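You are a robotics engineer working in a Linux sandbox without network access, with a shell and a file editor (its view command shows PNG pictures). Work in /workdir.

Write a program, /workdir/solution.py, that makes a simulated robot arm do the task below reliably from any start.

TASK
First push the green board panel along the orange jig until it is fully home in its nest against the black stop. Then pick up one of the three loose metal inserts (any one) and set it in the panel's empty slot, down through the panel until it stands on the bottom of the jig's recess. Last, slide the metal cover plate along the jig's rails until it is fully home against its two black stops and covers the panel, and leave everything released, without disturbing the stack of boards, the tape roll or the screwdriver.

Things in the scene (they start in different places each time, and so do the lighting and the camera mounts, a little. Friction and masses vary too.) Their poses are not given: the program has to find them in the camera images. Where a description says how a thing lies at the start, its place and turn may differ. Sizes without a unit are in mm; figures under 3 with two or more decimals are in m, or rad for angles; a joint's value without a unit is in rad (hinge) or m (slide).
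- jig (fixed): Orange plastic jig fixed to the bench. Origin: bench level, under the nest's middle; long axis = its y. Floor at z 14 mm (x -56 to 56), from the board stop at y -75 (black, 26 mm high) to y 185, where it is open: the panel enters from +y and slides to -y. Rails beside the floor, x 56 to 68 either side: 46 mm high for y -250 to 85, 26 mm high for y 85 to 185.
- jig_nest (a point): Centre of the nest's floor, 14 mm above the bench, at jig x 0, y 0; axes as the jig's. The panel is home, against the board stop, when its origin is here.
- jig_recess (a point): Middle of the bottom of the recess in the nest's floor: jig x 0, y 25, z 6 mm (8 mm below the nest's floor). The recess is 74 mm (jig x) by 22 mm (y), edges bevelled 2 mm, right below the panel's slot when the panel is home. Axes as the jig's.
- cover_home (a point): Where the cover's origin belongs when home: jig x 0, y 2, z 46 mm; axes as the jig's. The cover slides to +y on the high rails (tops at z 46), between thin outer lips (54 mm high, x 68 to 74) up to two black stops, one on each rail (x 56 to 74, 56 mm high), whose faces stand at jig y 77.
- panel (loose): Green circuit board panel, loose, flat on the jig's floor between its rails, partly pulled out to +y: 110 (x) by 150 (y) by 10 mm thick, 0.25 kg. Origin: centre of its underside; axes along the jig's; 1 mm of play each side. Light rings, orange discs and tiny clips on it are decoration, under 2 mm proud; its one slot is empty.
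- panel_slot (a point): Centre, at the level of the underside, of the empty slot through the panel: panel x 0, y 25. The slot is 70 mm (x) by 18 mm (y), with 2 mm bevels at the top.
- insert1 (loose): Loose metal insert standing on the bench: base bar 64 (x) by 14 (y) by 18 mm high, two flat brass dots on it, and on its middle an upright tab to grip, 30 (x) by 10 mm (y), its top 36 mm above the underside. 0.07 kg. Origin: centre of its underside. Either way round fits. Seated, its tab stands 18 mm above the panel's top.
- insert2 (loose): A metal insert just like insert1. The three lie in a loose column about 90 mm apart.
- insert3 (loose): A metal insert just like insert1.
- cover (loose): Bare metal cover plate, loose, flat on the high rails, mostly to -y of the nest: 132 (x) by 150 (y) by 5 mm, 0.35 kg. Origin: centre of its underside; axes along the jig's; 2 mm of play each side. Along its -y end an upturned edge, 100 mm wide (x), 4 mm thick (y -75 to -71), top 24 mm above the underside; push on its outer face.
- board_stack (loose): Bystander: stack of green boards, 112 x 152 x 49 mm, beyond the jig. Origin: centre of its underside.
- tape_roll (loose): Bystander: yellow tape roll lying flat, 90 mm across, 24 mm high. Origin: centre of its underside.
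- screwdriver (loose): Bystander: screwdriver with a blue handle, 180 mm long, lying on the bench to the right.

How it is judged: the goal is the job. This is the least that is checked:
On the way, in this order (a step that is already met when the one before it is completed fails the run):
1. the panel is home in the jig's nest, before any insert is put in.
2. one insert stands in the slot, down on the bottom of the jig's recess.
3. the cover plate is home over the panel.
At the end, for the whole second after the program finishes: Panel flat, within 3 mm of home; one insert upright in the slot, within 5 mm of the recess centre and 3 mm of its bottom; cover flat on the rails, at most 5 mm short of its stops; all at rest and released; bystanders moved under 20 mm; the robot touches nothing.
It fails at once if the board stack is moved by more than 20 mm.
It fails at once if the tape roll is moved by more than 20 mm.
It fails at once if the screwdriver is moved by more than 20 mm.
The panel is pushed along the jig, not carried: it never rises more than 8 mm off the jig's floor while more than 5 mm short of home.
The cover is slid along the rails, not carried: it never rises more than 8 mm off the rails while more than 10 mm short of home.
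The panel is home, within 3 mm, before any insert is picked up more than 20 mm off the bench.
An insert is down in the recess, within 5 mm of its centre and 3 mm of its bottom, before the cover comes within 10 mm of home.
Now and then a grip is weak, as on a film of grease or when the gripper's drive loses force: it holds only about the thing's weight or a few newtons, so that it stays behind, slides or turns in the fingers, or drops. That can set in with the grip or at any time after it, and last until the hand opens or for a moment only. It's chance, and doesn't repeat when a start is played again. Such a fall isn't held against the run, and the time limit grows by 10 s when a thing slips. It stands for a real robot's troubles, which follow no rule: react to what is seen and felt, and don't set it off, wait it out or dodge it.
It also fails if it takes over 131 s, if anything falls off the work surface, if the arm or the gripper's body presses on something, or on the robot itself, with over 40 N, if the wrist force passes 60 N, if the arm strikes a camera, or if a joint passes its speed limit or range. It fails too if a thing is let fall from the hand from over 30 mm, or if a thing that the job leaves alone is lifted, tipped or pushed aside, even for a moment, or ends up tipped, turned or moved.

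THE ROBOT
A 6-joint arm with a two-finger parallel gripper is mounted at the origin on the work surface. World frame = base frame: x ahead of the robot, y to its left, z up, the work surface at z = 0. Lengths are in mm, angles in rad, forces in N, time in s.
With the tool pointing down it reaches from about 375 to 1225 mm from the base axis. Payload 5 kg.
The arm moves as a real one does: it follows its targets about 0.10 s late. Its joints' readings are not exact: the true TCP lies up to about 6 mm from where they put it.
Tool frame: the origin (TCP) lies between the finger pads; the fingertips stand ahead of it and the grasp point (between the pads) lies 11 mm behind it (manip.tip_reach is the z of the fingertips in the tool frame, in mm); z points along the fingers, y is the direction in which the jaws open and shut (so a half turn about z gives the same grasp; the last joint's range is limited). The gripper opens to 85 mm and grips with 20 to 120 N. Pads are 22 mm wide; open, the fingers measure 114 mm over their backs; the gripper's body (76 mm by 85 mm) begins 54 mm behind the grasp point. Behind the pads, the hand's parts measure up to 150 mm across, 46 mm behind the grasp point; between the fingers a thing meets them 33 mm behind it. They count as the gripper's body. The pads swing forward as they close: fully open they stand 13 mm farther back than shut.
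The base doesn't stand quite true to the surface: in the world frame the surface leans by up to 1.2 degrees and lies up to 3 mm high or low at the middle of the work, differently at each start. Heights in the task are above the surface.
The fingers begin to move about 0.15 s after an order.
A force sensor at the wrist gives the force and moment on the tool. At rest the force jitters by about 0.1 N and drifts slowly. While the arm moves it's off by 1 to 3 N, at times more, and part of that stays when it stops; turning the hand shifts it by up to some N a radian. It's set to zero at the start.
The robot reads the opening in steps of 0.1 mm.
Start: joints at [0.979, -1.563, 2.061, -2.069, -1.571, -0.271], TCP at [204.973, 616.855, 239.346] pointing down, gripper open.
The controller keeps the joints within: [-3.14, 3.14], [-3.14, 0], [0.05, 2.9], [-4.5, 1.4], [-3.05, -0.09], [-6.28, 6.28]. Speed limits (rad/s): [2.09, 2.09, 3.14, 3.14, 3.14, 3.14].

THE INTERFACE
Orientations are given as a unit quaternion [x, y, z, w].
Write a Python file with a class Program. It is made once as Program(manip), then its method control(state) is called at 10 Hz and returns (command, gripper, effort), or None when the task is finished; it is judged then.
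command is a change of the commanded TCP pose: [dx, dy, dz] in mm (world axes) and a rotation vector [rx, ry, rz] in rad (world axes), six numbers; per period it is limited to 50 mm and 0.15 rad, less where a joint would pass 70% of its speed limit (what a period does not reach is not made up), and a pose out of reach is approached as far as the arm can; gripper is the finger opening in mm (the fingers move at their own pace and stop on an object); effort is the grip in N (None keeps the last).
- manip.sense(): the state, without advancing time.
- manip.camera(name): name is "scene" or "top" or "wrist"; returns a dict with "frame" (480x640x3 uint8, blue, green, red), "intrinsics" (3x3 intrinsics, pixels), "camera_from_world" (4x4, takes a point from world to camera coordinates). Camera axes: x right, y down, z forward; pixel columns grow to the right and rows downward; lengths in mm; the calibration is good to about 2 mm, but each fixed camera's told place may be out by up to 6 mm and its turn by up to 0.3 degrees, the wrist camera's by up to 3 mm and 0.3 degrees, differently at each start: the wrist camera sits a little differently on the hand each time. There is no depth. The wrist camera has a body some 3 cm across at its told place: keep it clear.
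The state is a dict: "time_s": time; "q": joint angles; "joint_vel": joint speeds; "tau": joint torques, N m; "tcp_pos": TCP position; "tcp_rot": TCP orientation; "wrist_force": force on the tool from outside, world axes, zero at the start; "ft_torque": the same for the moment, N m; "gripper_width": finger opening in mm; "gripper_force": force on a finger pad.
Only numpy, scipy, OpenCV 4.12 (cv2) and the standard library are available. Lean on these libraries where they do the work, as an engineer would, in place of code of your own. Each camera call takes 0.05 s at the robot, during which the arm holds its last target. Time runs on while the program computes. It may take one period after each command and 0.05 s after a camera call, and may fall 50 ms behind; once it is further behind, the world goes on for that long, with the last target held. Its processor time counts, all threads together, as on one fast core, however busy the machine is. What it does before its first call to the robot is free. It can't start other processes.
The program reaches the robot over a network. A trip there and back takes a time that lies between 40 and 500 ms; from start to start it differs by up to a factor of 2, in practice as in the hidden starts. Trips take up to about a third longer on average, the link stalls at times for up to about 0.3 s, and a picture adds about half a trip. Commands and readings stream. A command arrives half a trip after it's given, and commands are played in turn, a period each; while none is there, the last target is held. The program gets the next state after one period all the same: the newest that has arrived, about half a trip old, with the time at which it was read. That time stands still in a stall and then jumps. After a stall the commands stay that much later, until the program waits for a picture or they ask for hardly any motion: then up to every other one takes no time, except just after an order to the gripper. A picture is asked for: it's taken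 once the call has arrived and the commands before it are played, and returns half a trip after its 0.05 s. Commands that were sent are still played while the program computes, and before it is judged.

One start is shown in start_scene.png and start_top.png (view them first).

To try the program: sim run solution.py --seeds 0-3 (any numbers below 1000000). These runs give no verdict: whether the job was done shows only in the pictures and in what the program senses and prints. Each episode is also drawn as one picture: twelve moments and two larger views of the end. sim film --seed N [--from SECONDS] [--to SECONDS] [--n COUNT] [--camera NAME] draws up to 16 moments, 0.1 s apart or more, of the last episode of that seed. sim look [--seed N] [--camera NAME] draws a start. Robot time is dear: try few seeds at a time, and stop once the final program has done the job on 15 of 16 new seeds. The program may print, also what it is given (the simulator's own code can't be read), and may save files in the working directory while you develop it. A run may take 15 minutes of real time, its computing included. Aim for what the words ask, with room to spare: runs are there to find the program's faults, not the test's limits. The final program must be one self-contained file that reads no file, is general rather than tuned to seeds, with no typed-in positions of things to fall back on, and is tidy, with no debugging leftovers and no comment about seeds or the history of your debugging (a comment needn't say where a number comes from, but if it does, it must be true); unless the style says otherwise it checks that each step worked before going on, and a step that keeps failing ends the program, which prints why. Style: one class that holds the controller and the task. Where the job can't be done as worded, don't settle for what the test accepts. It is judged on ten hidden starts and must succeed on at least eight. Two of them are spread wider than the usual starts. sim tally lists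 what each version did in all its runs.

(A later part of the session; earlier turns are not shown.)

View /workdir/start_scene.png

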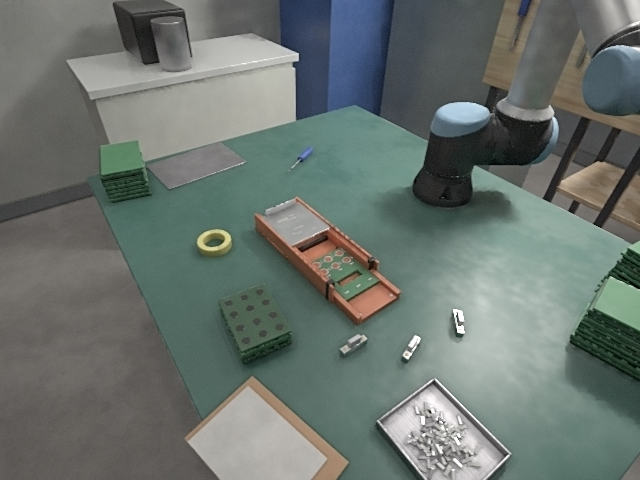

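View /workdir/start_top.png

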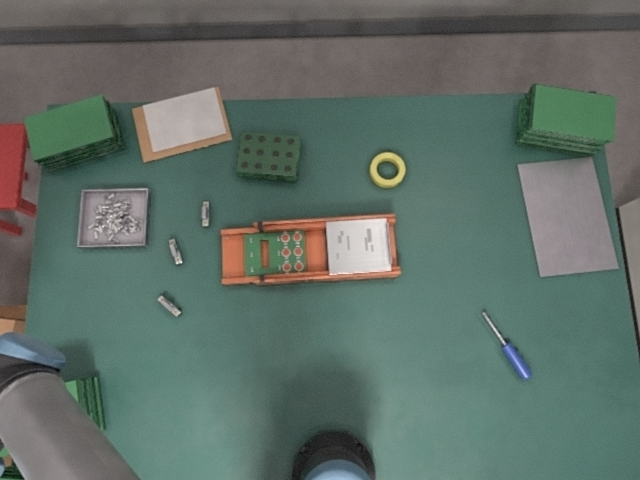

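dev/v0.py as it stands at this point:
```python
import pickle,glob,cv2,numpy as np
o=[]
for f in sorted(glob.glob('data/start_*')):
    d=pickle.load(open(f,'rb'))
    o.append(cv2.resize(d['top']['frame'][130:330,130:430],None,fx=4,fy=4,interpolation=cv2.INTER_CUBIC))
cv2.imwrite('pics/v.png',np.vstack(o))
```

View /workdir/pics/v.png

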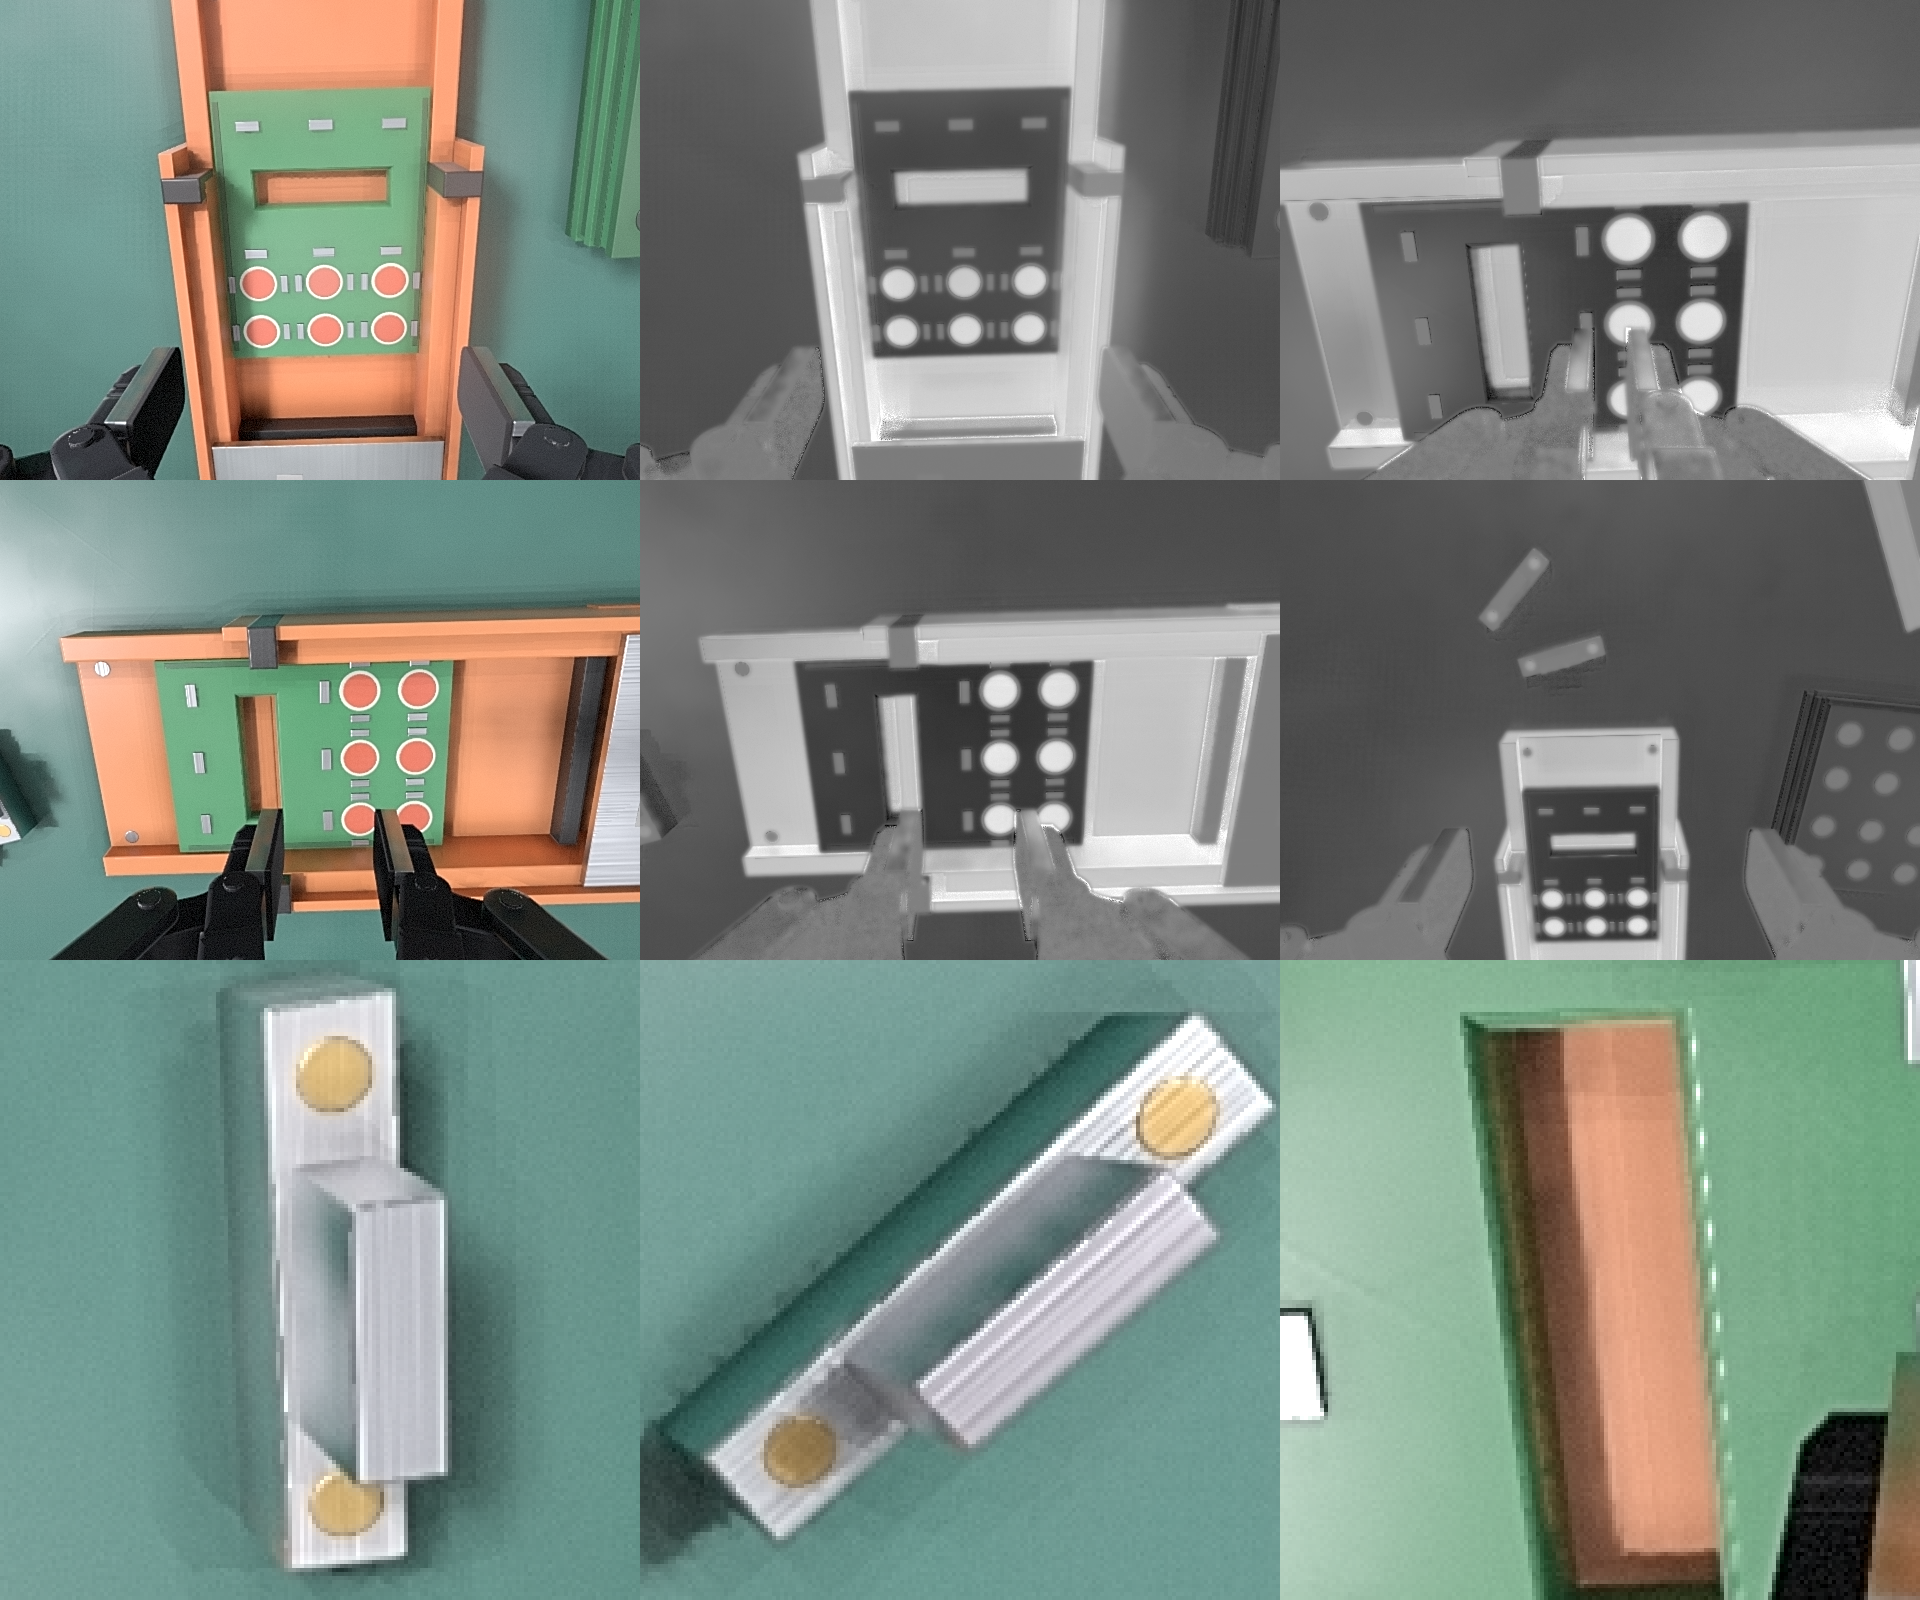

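```bash
cd /workdir; cat > dev/fit0.py <<'E'
import pickle,cv2,numpy as np,time,sys
from scipy.spatial.transform import Rotation as Rot
from scipy.optimize import least_squares
from scipy.ndimage import map_coordinates
np.set_printoptions(precision=2,suppress=True,linewidth=200)
def pose(v):
    T=np.eye(4); T[:3,:3]=cv2.Rodrigues(np.asarray(v[3:6],float))[0]; T[:3,3]=v[:3]; return T
def app(T,P): return P@T[:3,:3].T+T[:3,3]
def mir(b): return [b,(-b[1],-b[0])+b[2:]]
# part, orange, box
B=[(0,1,(-56,56,-250,185,0,14))]+[(0,1,b) for b in mir((56,68,-250,85,0,46))+mir((56,68,85,185,0,26))+mir((68,74,-250,95,0,54))]+[(0,0,b) for b in mir((56,74.01,77,87,46,56))]
B+=[(1,0,b) for b in [(-55,55,-75,16,0,8),(-55,55,34,75,0,8),(-55,55,-75,14,8,10),(-55,55,36,75,8,10)]+mir((35,55,16,34,0,8))+mir((37,55,14,36,8,10))]
B+=[(2,0,b) for b in [(-66,66,-75,75,0,5),(-50,50,-75,-71,5,24)]]
part=np.array([b[0] for b in B]); orange=np.array([b[1] for b in B]); box=np.array([b[2] for b in B],float).reshape(-1,3,2)
P=[];D=[];O=[]
for k,b in enumerate(box):
    for a in (0,1):
        n=max(2,int((b[a,1]-b[a,0])/4))
        for s in b[1-a]:
            for z in b[2]:
                for t in (np.arange(n)+.5)/n:
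                    p=np.zeros(3); p[a]=b[a,0]+t*(b[a,1]-b[a,0]); p[1-a]=s; p[2]=z; P.append(p); D.append(np.eye(3)[a]); O.append(part[k])
P=np.array(P);D=np.array(D);O=np.array(O); print(len(P))
def mats(x,v):
    C=pose(x[12:18])@v['camera_from_world']@pose(x[:6])
    return [C,C@pose([x[6],x[7],14,0,0,x[8]]),C@pose([x[9],x[10],46,0,0,x[11]])]
def proj(K,M,P,O):
    M=np.array(M)[O]; c=np.einsum('nij,nj->ni',M[:,:3,:3],P)+M[:,:3,3]
    return c[:,:2]/c[:,2:]*K[0,0]+K[:2,2],c[:,2]
def cast(K,M,uv):
    d=np.c_[(uv-K[:2,2])/K[0,0],np.ones(len(uv))]
    best=np.full(len(uv),1e9); lab=np.full(len(uv),-1)
    for k,b in enumerate(box):
        R=M[part[k]][:3,:3]; o=-R.T@M[part[k]][:3,3]; r=1/(d@R)
        a=(b[:,0]-o)*r; c=(b[:,1]-o)*r
        t0=np.minimum(a,c).max(1); t1=np.maximum(a,c).min(1); h=(t0<t1)&(t0<best)&(t0>0)
        best[h]=t0[h]; lab[h]=k
    return lab,best
def match(x,v,rad):
    K=v['intrinsics']; M=mats(x,v); uv,z=proj(K,M,P,O); t=proj(K,M,P+D,O)[0]-uv; n=t[:,::-1]*[1,-1]/np.linalg.norm(t,axis=1)[:,None]
    i=np.nonzero((uv>8).all(1)&(uv<[632,472]).all(1))[0]
    w=v['st']['gripper_width']
    hidden=(uv[i,1]>315)&(np.abs(uv[i,0]-325)>w*1.55-15)&(np.abs(uv[i,0]-325)<w*1.6+60+1.6*(uv[i,1]-315))
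    i=i[~hidden]
    l0,z0=cast(K,M,uv[i]-.1*n[i]); l1,z1=cast(K,M,uv[i]+.1*n[i])
    o=lambda l:np.where(l<0,0,orange[l])
    sg=o(l1)-o(l0); ok=(sg!=0)&(np.abs(np.minimum(z0,z1)-z[i])<2)
    i=i[ok]; n=n[i]*sg[ok,None]
    ok=(o(cast(K,M,uv[i]+3*n)[0])==1)&(o(cast(K,M,uv[i]-3*n)[0])==0); i=i[ok]; n=n[ok]
    s=np.arange(-rad-1,rad+1.01,.5); q=uv[i,None]+s[None,:,None]*n[:,None]
    pr=map_coordinates(v['rg'],[q[...,1],q[...,0]],order=1,mode='nearest'); g=pr[:,4:]-pr[:,:-4]; s=s[2:-2]
    k=np.clip(g.argmax(1),1,len(s)-2); r=np.arange(len(k)); a,b,c=g[r,k-1],g[r,k],g[r,k+1]
    ok=(b>8)&(b>=a)&(b>=c); off=s[k]+.5*.5*(a-c)/np.minimum(a-2*b+c,-1e-6)
    return i[ok],n[ok],(uv[i]+off[:,None]*n)[ok]
def fit(x,V,rads,sig):
    x0=x.copy()
    for rad in rads:
        ms=[match(x,v,rad) for v in V]
        def res(x): return np.concatenate([((proj(v['intrinsics'],mats(x,v),P[i],O[i])[0]-q)*n).sum(1) for v,(i,n,q) in zip(V,ms)]+[(x-x0)/sig])
        x=least_squares(res,x,loss='soft_l1' if rad>5 else 'cauchy',f_scale=.5 if rad<=5 else 1,x_scale='jac',max_nfev=12).x
    return x,ms,res(x)
if __name__=='__main__':
  init={0:(515.5,-28.2,-.223,85,-168),1:(623.2,35.8,.195,55,-150),2:(557.8,29.8,-.189,65,-170),3:(545.3,-13.2,.035,52,-160)}
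  for s in range(4):
    V=pickle.load(open('data/sv%d.pkl'%s,'rb'))['pics']
    for v in V: f=v['frame'].astype(np.float32); v['rg']=cv2.GaussianBlur(f[...,2]-f[...,1],(0,0),.8)
    a=init[s]; x=np.array([a[0],a[1],0,0,0,a[2],0,a[3],0,0,a[4],0]+[0]*6,float)
    sig=np.array([50,50,20,.1,.1,.1,1,50,.01,2,50,.02,2,2,2,.004,.004,.004])
    t=time.time(); x,ms,r=fit(x,[V[3]],[25,25,15,8],sig*np.r_[np.ones(12),np.ones(6)*1e-3]);  print(x)
    W=V[2:]
    x,ms,r=fit(x,W,[15,10,5,3,3],sig); print(s,x[:3],np.degrees(x[3:6]),x[6:12],'HE',x[12:15],np.degrees(x[15:]),np.median(abs(r)),time.time()-t)
    o=[]
    for v,(i,n,q) in zip(W,ms):
        f=v['frame'].copy(); uv=proj(v['intrinsics'],mats(x,v),P[i],O[i])[0]; e=((q-uv)*n).sum(1); print('  ',v['name'],len(i),np.median(e).round(2),np.median(abs(e)).round(2),end='')
        for u,nn,ee in zip(uv,n,e): cv2.line(f,tuple(np.int32(u*16)),tuple(np.int32((u+nn*ee*12)*16)),(255,0,0) if ee>0 else (0,0,0),1,cv2.LINE_AA,4)
        o.append(f)
    print()
    o.append(o[0]*0); cv2.imwrite('pics/f%d.png'%s,np.vstack([np.hstack(o[i:i+3]) for i in range(0,9,3)]))
E
python3 dev/fit0.py
```

View /workdir/pics/f2.png

```text
3424
[507.86 -21.46   2.18   0.01   0.01  -0.19  -0.51  74.2   -0.    -1.8   -9.    -0.    -0.    -0.    -0.     0.    -0.    -0.  ]
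0 [507.35 -22.11   1.6 ] [  0.71   0.05 -11.77] [   0.05   75.61   -0.     -1.95 -565.27    0.01] HE [0.64 0.6  0.17] [-0.03  0.14 -0.69] 0.26800324022770405 0.8597750663757324
   ins_hi 283 -0.16 0.35   jig_hi 298 -0.06 0.19   jig_mid 236 0.06 0.36   jig_mouth 115 0.08 0.15   ins_lo 16 0.28 0.48   slot_hi 196 -0.26 0.34   slot_lo 176 -0.19 0.26   cover 101 0.21 0.21
[ 622.58   33.31   -0.78    0.      0.02    0.22   -0.54   49.9    -0.     -0.   -142.67   -0.     -0.      0.      0.      0.     -0.     -0.  ]
1 [624.15  32.68  -2.51] [ 0.08  0.96 11.73] [   0.14   51.22   -0.      0.25 -142.41   -0.  ] HE [-2.45 -0.06  0.01] [-0.11  0.26 -0.66] 0.2716843058277856 0.8808043003082275
   ins_hi 241 -0.11 0.28   jig_hi 422 0.03 0.27   jig_mid 335 -0.02 0.26   jig_mouth 82 0.11 0.15   ins_lo 18 0.23 0.25   slot_hi 249 -0.16 0.3   slot_lo 134 -0.22 0.3   cover 171 0.25 0.27
[ 549.11   36.69   -0.62    0.02   -0.01   -0.16    0.22   65.18    0.     -0.02 -154.73   -0.     -0.     -0.      0.      0.     -0.     -0.  ]
2 [546.98  36.77  -2.26] [ 0.94 -0.21 -9.89] [  -0.02   66.39   -0.     -0.01 -155.07   -0.  ] HE [-0.46  1.45  0.19] [ 0.05  0.43 -0.4 ] 0.27288733753435246 0.9429061412811279
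   ins_hi 277 -0.11 0.28   jig_hi 416 0.02 0.29   jig_mid 282 0.07 0.32   jig_mouth 112 0.08 0.12   ins_lo 16 0.17 0.25   slot_hi 238 -0.23 0.29   slot_lo 162 -0.11 0.26   cover 146 -0.24 0.28
[ 544.03   -1.59   -1.95   -0.     -0.02    0.05    0.46   50.95    0.01   -0.22 -159.97   -0.     -0.     -0.      0.      0.      0.     -0.  ]
3 [543.8   -3.39  -2.1 ] [ 0.37 -1.26  2.49] [   0.08   51.67   -0.      0.04 -133.92   -0.  ] HE [-0.29 -1.15 -0.15] [-0.01  0.19 -0.59] 0.30431645644593003 1.005927324295044
   ins_hi 272 -0.23 0.35   jig_hi 418 -0.04 0.34   jig_mid 279 0.02 0.38   jig_mouth 110 0.13 0.18   ins_lo 18 0.31 0.31   slot_hi 288 -0.14 0.25   slot_lo 190 -0.24 0.31   cover 160 0.17 0.18
```

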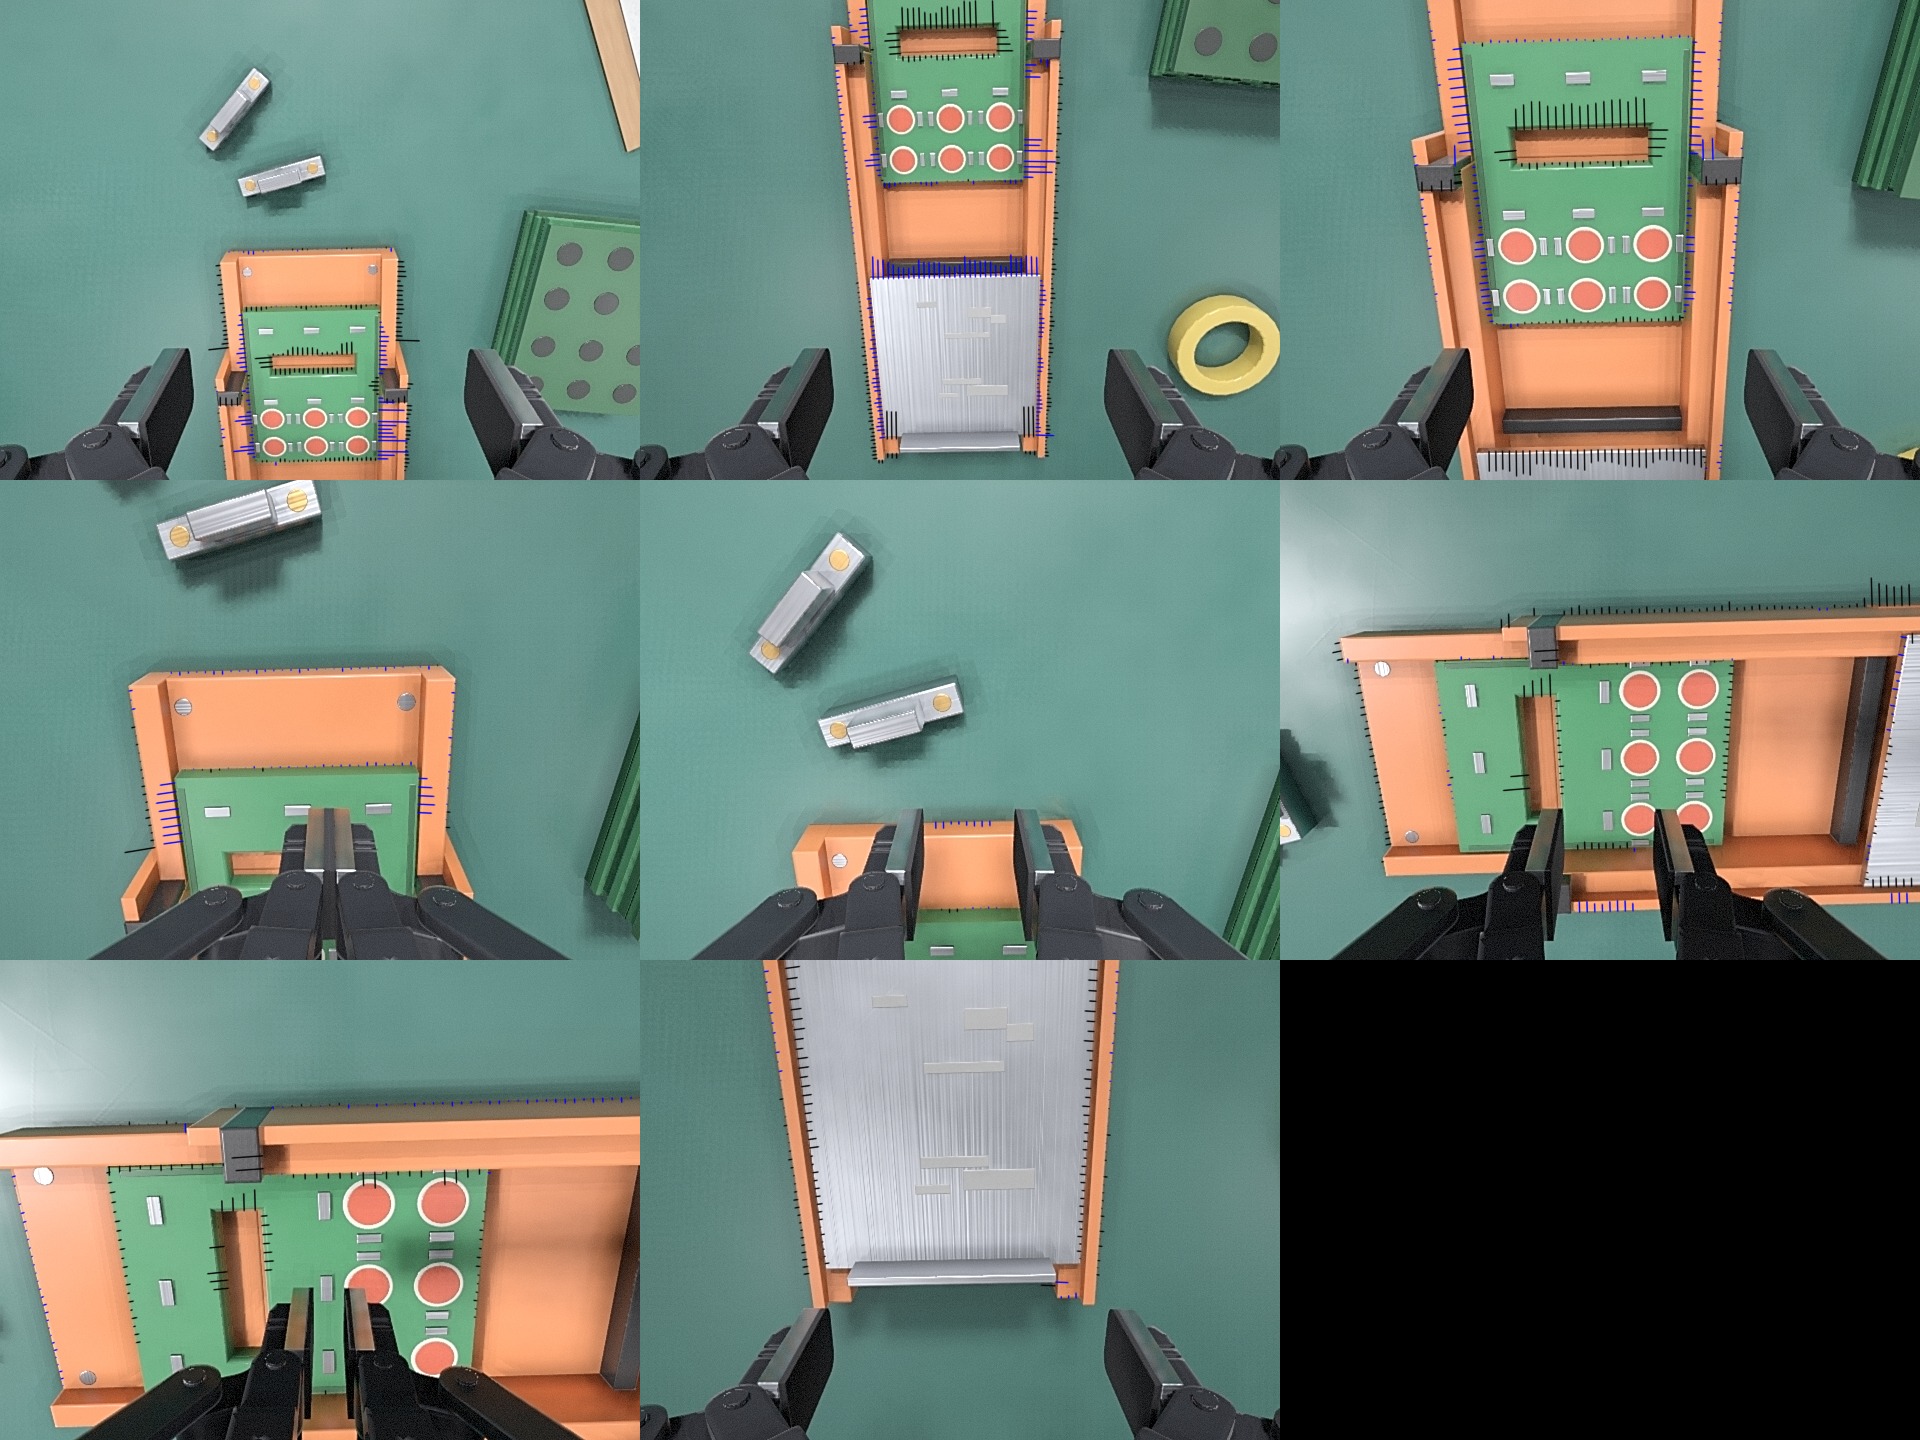

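```bash
cd /workdir; cat > dev/fit1.py <<'E'
import re
src=open('dev/fit0.py').read().split("if __name__")[0]
src=re.sub(r"B\+=\[\(1,0,b\).*\n","B+=[(1,0,(-55,55,-75,75,0,10))]\n",src)
exec(src)
init={0:(507.3,-22,-.205,75.6,-165),1:(624.1,32.7,.205,51,-142.4),2:(547,36.8,-.172,66.4,-155),3:(543.8,-3.4,.043,51.7,-142)}
for s in range(4):
    V=pickle.load(open('data/sv%d.pkl'%s,'rb'))['pics']
    for v in V: f=v['frame'].astype(np.float32); v['rg']=cv2.GaussianBlur(f[...,2]-f[...,1],(0,0),.8)
    a=init[s]; x=np.array([a[0],a[1],0,0,0,a[2],0,a[3],0,0,a[4],0]+[0]*6,float)
    sig=np.array([50,50,20,.1,.1,.1,1,50,.01,2,50,.02,2,2,2,.008,.008,.008])
    W=V[2:]
    x,ms,r=fit(x,W,[20,15,10,5,3,3],sig)
    # closed fingers: centre line and tip row
    f=V[5]['frame'].astype(float); g=f.sum(2)
    rg=f[...,2]-f[...,1]
    for free in ([],[0],[0,1],[0,1,4],[0,1,2,3,4]):
      def un(q,K,e):
        c=(q-K[:2,2]-e[2:4]*100)/K[0,0]/(1+e[0]); return c*(1+e[1]*(c**2).sum(1,keepdims=True))*K[0,0]+K[:2,2]
      def ee(y):
        e=np.zeros(5); e[free]=y[18:]; return e
      def res(y):
        e=ee(y); return np.concatenate([(((proj(v['intrinsics'],mats(y,v),P[i],O[i])[0]-un(q,v['intrinsics'],e))*n).sum(1)+e[4])[O[i]<2] for v,(i,n,q) in zip(W,ms)]+[(y[12:18])/sig[12:],y[6:12]*1e-3])
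      o=least_squares(res,np.r_[x,np.zeros(len(free))],loss='cauchy',f_scale=.5,x_scale='jac'); y=o.x
      v=V[5]; T=np.eye(4); T[:3,:3]=Rot.from_quat(v['st']['tcp_rot']).as_matrix(); T[:3,3]=v['st']['tcp_pos']
      uv=proj(v['intrinsics'],[pose(y[12:18])@v['camera_from_world']@T],np.array([[11,0,8.],[11,0,-25]]),[0,0])[0]
      print(s,round(o.cost,1),y[:3],np.degrees(y[3:6]),y[6:8],'HE',y[12:15],np.degrees(y[15:18]),ee(y)*[100,100,100,100,1],'tip',uv.ravel())
    c=cv2.resize(V[5]['frame'][310:430,270:390],None,fx=4,fy=4,interpolation=cv2.INTER_NEAREST)
    c=(255*(c/255.)**.6).astype(np.uint8)
    for u in uv: cv2.drawMarker(c,tuple(np.int32((u-[270,310]+.5)*4)),(0,0,255),0,16)
    cv2.imwrite('pics/t%d.png'%s,c)
cv2.imwrite('pics/v.png',np.hstack([cv2.imread('pics/t%d.png'%s) for s in range(4)]))
E
python3 dev/fit1.py
```

View /workdir/pics/v.png

```text
2852
0 62.6 [506.41 -20.82   1.17] [  0.79   0.28 -11.8 ] [-0.01 75.65] HE [1.82 1.65 0.16] [-0.03  0.13 -0.68] [0. 0. 0. 0. 0.] tip [332.48 326.97 334.57 386.63]
0 59.4 [506.4  -20.79   0.06] [  0.82   0.23 -11.8 ] [-0.04 75.64] HE [1.79 2.16 0.13] [ 0.    0.14 -0.67] [0.43 0.   0.   0.   0.  ] tip [332.51 328.24 334.57 388.28]
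0 59.2 [506.41 -20.77   0.19] [  0.82   0.24 -11.8 ] [-0.04 75.63] HE [1.78 2.11 0.14] [-0.    0.14 -0.67] [0.42 0.26 0.   0.   0.  ] tip [332.47 328.11 334.52 388.12]
0 59.1 [506.42 -20.77   0.14] [  0.82   0.24 -11.8 ] [-0.05 75.61] HE [1.77 2.15 0.14] [ 0.    0.14 -0.67] [0.45 0.26 0.   0.   0.02] tip [332.44 328.18 334.48 388.21]
0 58.5 [506.39 -20.76  -0.02] [  0.82   0.25 -11.8 ] [-0.07 75.62] HE [1.85 2.14 0.14] [ 0.08 -0.01 -0.67] [0.51 0.43 1.27 0.76 0.02] tip [331.43 327.54 333.53 387.54]
1 62.5 [624.08  32.71  -2.64] [ 0.11  1.04 11.73] [ 0.11 51.26] HE [-2.41 -0.06 -0.01] [-0.12  0.26 -0.65] [0. 0. 0. 0. 0.] tip [320.56 322.55 319.36 381.03]
1 59.3 [624.12  32.68  -3.62] [ 0.14  1.02 11.73] [ 0.07 51.25] HE [-2.44  0.36  0.11] [-0.09  0.26 -0.65] [0.44 0.   0.   0.   0.  ] tip [320.46 323.47 319.24 382.18]
1 59.2 [624.12  32.7   -3.57] [ 0.14  1.03 11.73] [ 0.07 51.23] HE [-2.44  0.35  0.11] [-0.09  0.26 -0.65] [0.44 0.14 0.   0.   0.  ] tip [320.46 323.44 319.24 382.15]
1 58.9 [624.11  32.72  -3.71] [ 0.14  1.03 11.73] [ 0.05 51.2 ] HE [-2.44  0.43  0.13] [-0.08  0.26 -0.66] [0.51 0.15 0.   0.   0.04] tip [320.47 323.64 319.25 382.39]
1 57.7 [624.08  32.81  -3.99] [ 0.14  1.09 11.72] [ 0.07 51.14] HE [-2.52  0.5   0.15] [ 0.04  0.43 -0.65] [ 0.57 -0.14 -1.45  1.17  0.05] tip [321.67 322.81 320.39 381.57]
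2 60.6 [547.    36.77  -2.22] [ 0.91 -0.22 -9.89] [-0.1  66.39] HE [-0.55  1.54  0.17] [ 0.07  0.45 -0.39] [0. 0. 0. 0. 0.] tip [327.58 325.77 327.57 385.31]
2 55.8 [547.01  36.76  -3.61] [ 0.95 -0.23 -9.89] [-0.06 66.39] HE [-0.62  2.13  0.14] [ 0.11  0.46 -0.39] [0.52 0.   0.   0.   0.  ] tip [327.47 327.22 327.41 387.21]
2 55.6 [547.02  36.78  -3.51] [ 0.95 -0.23 -9.89] [-0.05 66.37] HE [-0.62  2.09  0.14] [ 0.11  0.46 -0.39] [0.53 0.25 0.   0.   0.  ] tip [327.45 327.14 327.38 387.1 ]
2 55.4 [547.03  36.78  -3.57] [ 0.95 -0.24 -9.89] [-0.05 66.36] HE [-0.64  2.14  0.14] [ 0.11  0.46 -0.39] [0.56 0.25 0.   0.   0.02] tip [327.42 327.24 327.34 387.23]
2 53.9 [547.02  36.72  -3.77] [ 0.94 -0.27 -9.88] [-0.08 66.39] HE [-0.52  2.1   0.14] [ 0.17  0.23 -0.4 ] [0.62 0.38 1.91 0.61 0.02] tip [325.84 326.64 325.85 386.58]
3 67.1 [543.82  -3.37  -2.21] [ 0.41 -1.3   2.5 ] [ 0.03 51.7 ] HE [-0.41 -1.18 -0.15] [-0.03  0.21 -0.57] [0. 0. 0. 0. 0.] tip [326.26 318.35 326.53 376.  ]
3 63.5 [543.82  -3.39  -3.33] [ 0.44 -1.28  2.49] [ 0.07 51.7 ] HE [-0.41 -0.71 -0.15] [ 0.01  0.21 -0.57] [0.44 0.   0.   0.   0.  ] tip [326.23 319.5  326.5  377.5 ]
3 63.4 [543.81  -3.4   -3.36] [ 0.44 -1.28  2.49] [ 0.07 51.71] HE [-0.41 -0.7  -0.15] [ 0.01  0.21 -0.57] [ 0.43 -0.09  0.    0.    0.  ] tip [326.24 319.51 326.51 377.51]
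3 63.1 [543.8   -3.42  -3.24] [ 0.44 -1.27  2.49] [ 0.05 51.73] HE [-0.39 -0.78 -0.15] [-0.    0.21 -0.58] [ 0.38 -0.09  0.    0.   -0.04] tip [326.29 319.35 326.57 377.3 ]
3 61.5 [543.79  -3.45  -3.37] [ 0.44 -1.28  2.5 ] [ 0.04 51.76] HE [-0.3  -0.88 -0.16] [ 0.1   0.06 -0.58] [ 0.43  0.06  1.27  1.1  -0.04] tip [325.28 318.2  325.65 376.03]
```

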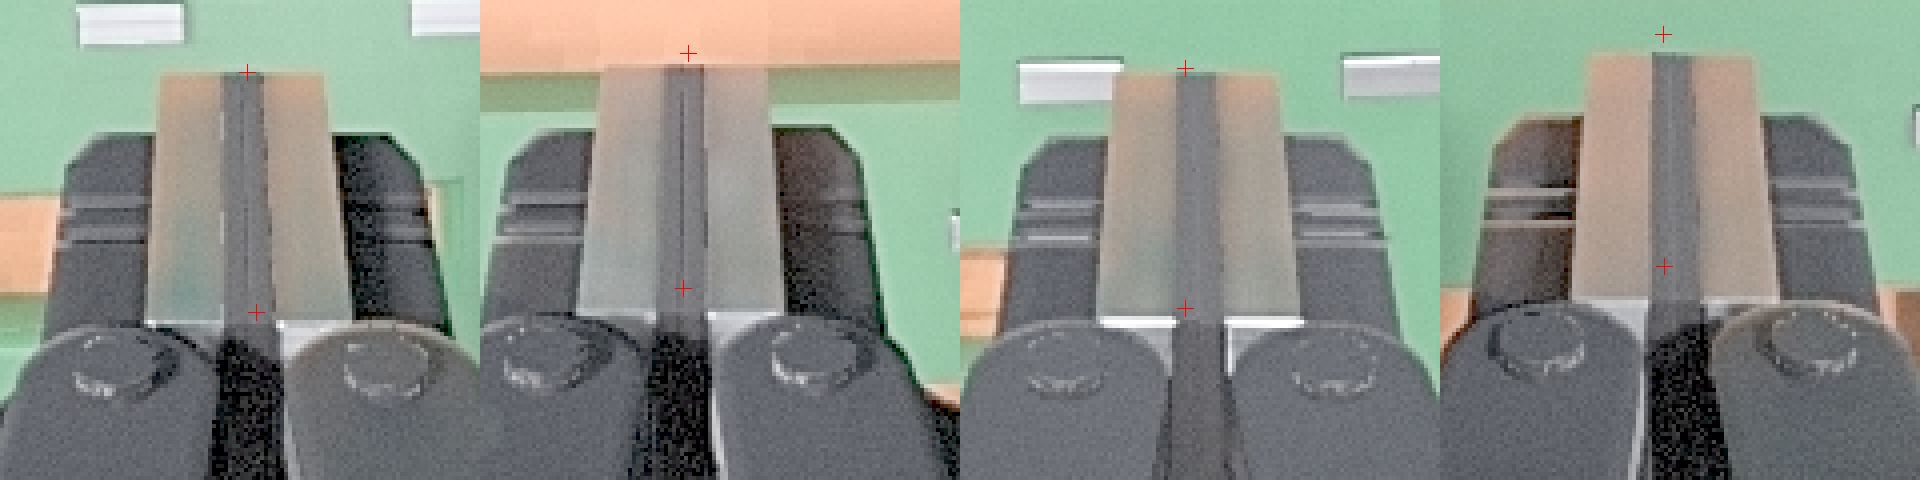

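```bash
cd /workdir; cat > dev/v2.py <<'E'
import pickle,cv2,numpy as np
np.set_printoptions(precision=1,suppress=True,linewidth=200)
d=pickle.load(open('data/sv0.pkl','rb'))
for st,c in d['log'][50:110]:
    print(round(st['time_s'],2),st['tcp_pos']-c[0],st['wrist_force'],c[2],st['gripper_width'],round(st['gripper_force'],1))
o=[];o2=[]
for s in range(4):
    V=pickle.load(open('data/sv%d.pkl'%s,'rb'))['pics']
    f=V[0]['frame']; g=cv2.GaussianBlur(f,(0,0),.8).astype(np.float32)
    bg=cv2.resize(cv2.medianBlur(cv2.resize(f,None,fx=.25,fy=.25,interpolation=cv2.INTER_AREA),31),(640,480)).astype(np.float32)
    ch=lambda f:np.dstack([f[...,2]-f[...,1],f[...,1]-f[...,0]])/(f.mean(2,keepdims=True)+20)
    e=ch(g)-ch(bg)
    o.append(np.hstack([f[60:400,40:540],cv2.cvtColor(np.clip(128+400*e[60:400,40:540,0],0,255).astype(np.uint8),8),cv2.cvtColor(np.clip(128+400*e[60:400,40:540,1],0,255).astype(np.uint8),8)]))
cv2.imwrite('pics/v.png',np.vstack(o))
E
python3 dev/v2.py
```

View /workdir/pics/v.png

```text
6.41 [21.  91.4 -7.4] [-1.2  0.6 -0.3] 85 85.03000000000002 0.0
6.51 [18.1 78.8 -6.4] [-3.  -0.4 -0.5] 85 85.03000000000002 0.0
6.62 [14.  61.1 -5. ] [-1.2  0.7 -0.1] 85 85.03000000000002 0.0
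6.67 [11.9 51.8 -4.2] [-0.7  0.5  0.3] 85 85.03000000000002 0.0
6.82 [ 6.6 28.5 -2.3] [-0.8 -0.7 -0.4] 85 85.03000000000002 0.0
6.92 [ 3.6 15.3 -1.2] [-2.2 -0.4  0.8] 85 85.03000000000002 0.0
7.01 [1.1 4.6 3.6] [-1.3 -1.   0.2] 85 85.03000000000002 0.0
7.69 [-1.7 -7.4 15.2] [-0.5  0.7 -0.2] 85 85.03000000000002 0.0
7.79 [ -3.4 -15.2  31.1] [-0.8  0.5 -0.3] 85 85.03000000000002 0.0
7.88 [ -5.5 -24.4  50.1] [-0.9  0.2 -0.1] 85 85.03000000000002 0.0
7.97 [ -7.6 -33.8  69.5] [-1.   0.1  0.6] 85 85.03000000000002 0.0
8.07 [ -9.4 -41.6  85.4] [-1.4  0.3  1.1] 85 85.03000000000002 0.0
8.13 [-10.4 -47.2  96.8] [-1.3 -0.4  0.6] 85 85.03000000000002 0.0
8.28 [ -9.5 -43.5  89.2] [-0.7 -0.   0.6] 85 85.03000000000002 0.0
8.4 [ -7.5 -34.5  70.6] [-1.1 -0.3  1.2] 85 85.03000000000002 0.0
8.48 [ -5.9 -26.8  54.7] [-1.5 -0.2  0.8] 85 85.03000000000002 0.0
8.59 [ -3.7 -17.2  35.2] [-0.9  0.2 -1.3] 85 85.03000000000002 0.0
8.69 [-2.1 -9.3 18.9] [-1.2  0.2 -1. ] 85 85.03000000000002 0.0
8.78 [-2.  -8.5  9.9] [ 0.5  0.9 -1.3] 0 85.03000000000002 0.0
9.41 [ -3.8 -16.8   7.8] [-1.3  0.1  0.1] 0 85.03000000000002 0.0
9.45 [ -7.7 -33.9  15.8] [-1.2 -0.  -0.1] 0 85.03000000000002 0.0
9.59 [-12.2 -53.6  25. ] [-1.2 -0.1  0. ] 0 85.03000000000002 0.0
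9.68 [-16.4 -72.5  33.9] [-1.1 -1.2  0.8] 0 85.03000000000002 0.0
9.77 [-19.2 -85.4  39.9] [-1.5 -0.7  0.6] 0 81.62 0.0
9.88 [-18.8 -84.2  39.4] [-1.6 -1.1  0.1] 0 65.78 0.0
9.99 [-15.7 -70.5  32.9] [-2.1  1.4 -0.9] 0 49.83 0.0
10.1 [-11.3 -50.7  23.7] [-0.2 -0.1  0.2] 0 33.0 0.0
10.2 [ -7.1 -32.2  15. ] [-1.5  1.1 -0.9] 0 17.05 0.0
10.32 [ -3.1 -13.8   6.4] [-1.  -0.2 -0.3] 0 0.55 0.0
10.42 [ -2.9 -12.2   1.9] [-1.   1.1  0.1] 30 0.0 0.0
11.02 [ -6.2 -27.5   0. ] [-1.   0.2 -0.1] 30 0.0 0.0
11.12 [-11.5 -50.6   0. ] [-1.2  0.2 -0. ] 30 0.0 0.0
11.21 [-15.9 -69.9  -0. ] [-1.   0.3 -0.1] 30 0.0 0.0
11.3 [-17.5 -76.9  -0. ] [-1.7 -1.2  0.2] 30 0.0 0.0
11.42 [-15.9 -70.1   0. ] [-1.7 -3.  -1.1] 30 5.94 0.0
11.52 [-12.5 -55.4  -0.1] [-1.5 -1.3 -1. ] 30 20.79 0.0
11.61 [ -8.  -36.2   0. ] [-1.7 -0.1  0.1] 30 29.92 0.0
11.65 [ -5.7 -26.2  -0.2] [-0.3  0.2  1.2] 30 30.03 0.0
12.33 [ 1.   4.6 -1.1] [-0.5  0.3 -0.1] 30 30.03 0.0
12.46 [ 2.3 10.1 -2.4] [-0.8  0.2 -0.4] 30 30.03 0.0
12.55 [ 3.9 17.2 -4.1] [-0.7  0.1 -0.2] 30 30.03 0.0
12.65 [ 5.8 25.4 -6.1] [-0.6  0.4 -0.1] 30 30.03 0.0
12.72 [ 7.7 34.  -8.2] [-0.7  0.5  0.1] 30 30.03 0.0
12.85 [ 9.2 40.6 -9.8] [-0.9  0.4  0.1] 30 30.03 0.0
12.95 [ 10.7  46.9 -11.3] [-0.1 -0.3  0.4] 30 30.03 0.0
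13.05 [ 11.8  51.9 -12.5] [ 0.8 -0.3  0.1] 30 30.03 0.0
13.11 [ 13.5  59.4 -14.3] [ 1.1  0.9 -0.4] 30 30.03 0.0
13.21 [ 14.2  62.5 -15.1] [ 2.1 -0.7  0. ] 30 30.03 0.0
13.35 [ 13.7  60.  -14.5] [ 3.9 -0.9  0.3] 30 30.03 0.0
13.43 [ 14.5  63.4 -15.3] [ 3.7 -0.   0.8] 30 30.03 0.0
13.5 [ 15.   65.8 -15.9] [ 3.3 -0.9 -0.4] 30 30.03 0.0
13.64 [ 13.3  58.5 -14.1] [ 3.9 -2.6 -0.9] 30 30.03 0.0
13.73 [ 12.7  55.8 -13.5] [ 4.8 -3.   0.2] 30 30.03 0.0
13.81 [ 12.3  54.  -13. ] [ 4.6 -5.7  0.7] 30 30.03 0.0
13.93 [ 10.6  46.2 -11.1] [ 5.1 -5.7  0. ] 30 30.03 0.0
14.03 [ 8.8 38.7 -9.3] [ 5.7 -5.5  0.4] 30 30.03 0.0
14.14 [ 6.6 28.9 -6.9] [ 6.8 -6.1 -0.5] 30 30.03 0.0
14.24 [ 4.6 19.9 -4.8] [ 6.6 -7.9 -0.3] 30 30.03 0.0
14.31 [ 3.4 14.7 -3.5] [ 6.6 -7.6  0.4] 30 30.03 0.0
14.45 [ 1.4  6.  -1.4] [ 6.7 -8.8 -0.5] 30 30.03 0.0
```

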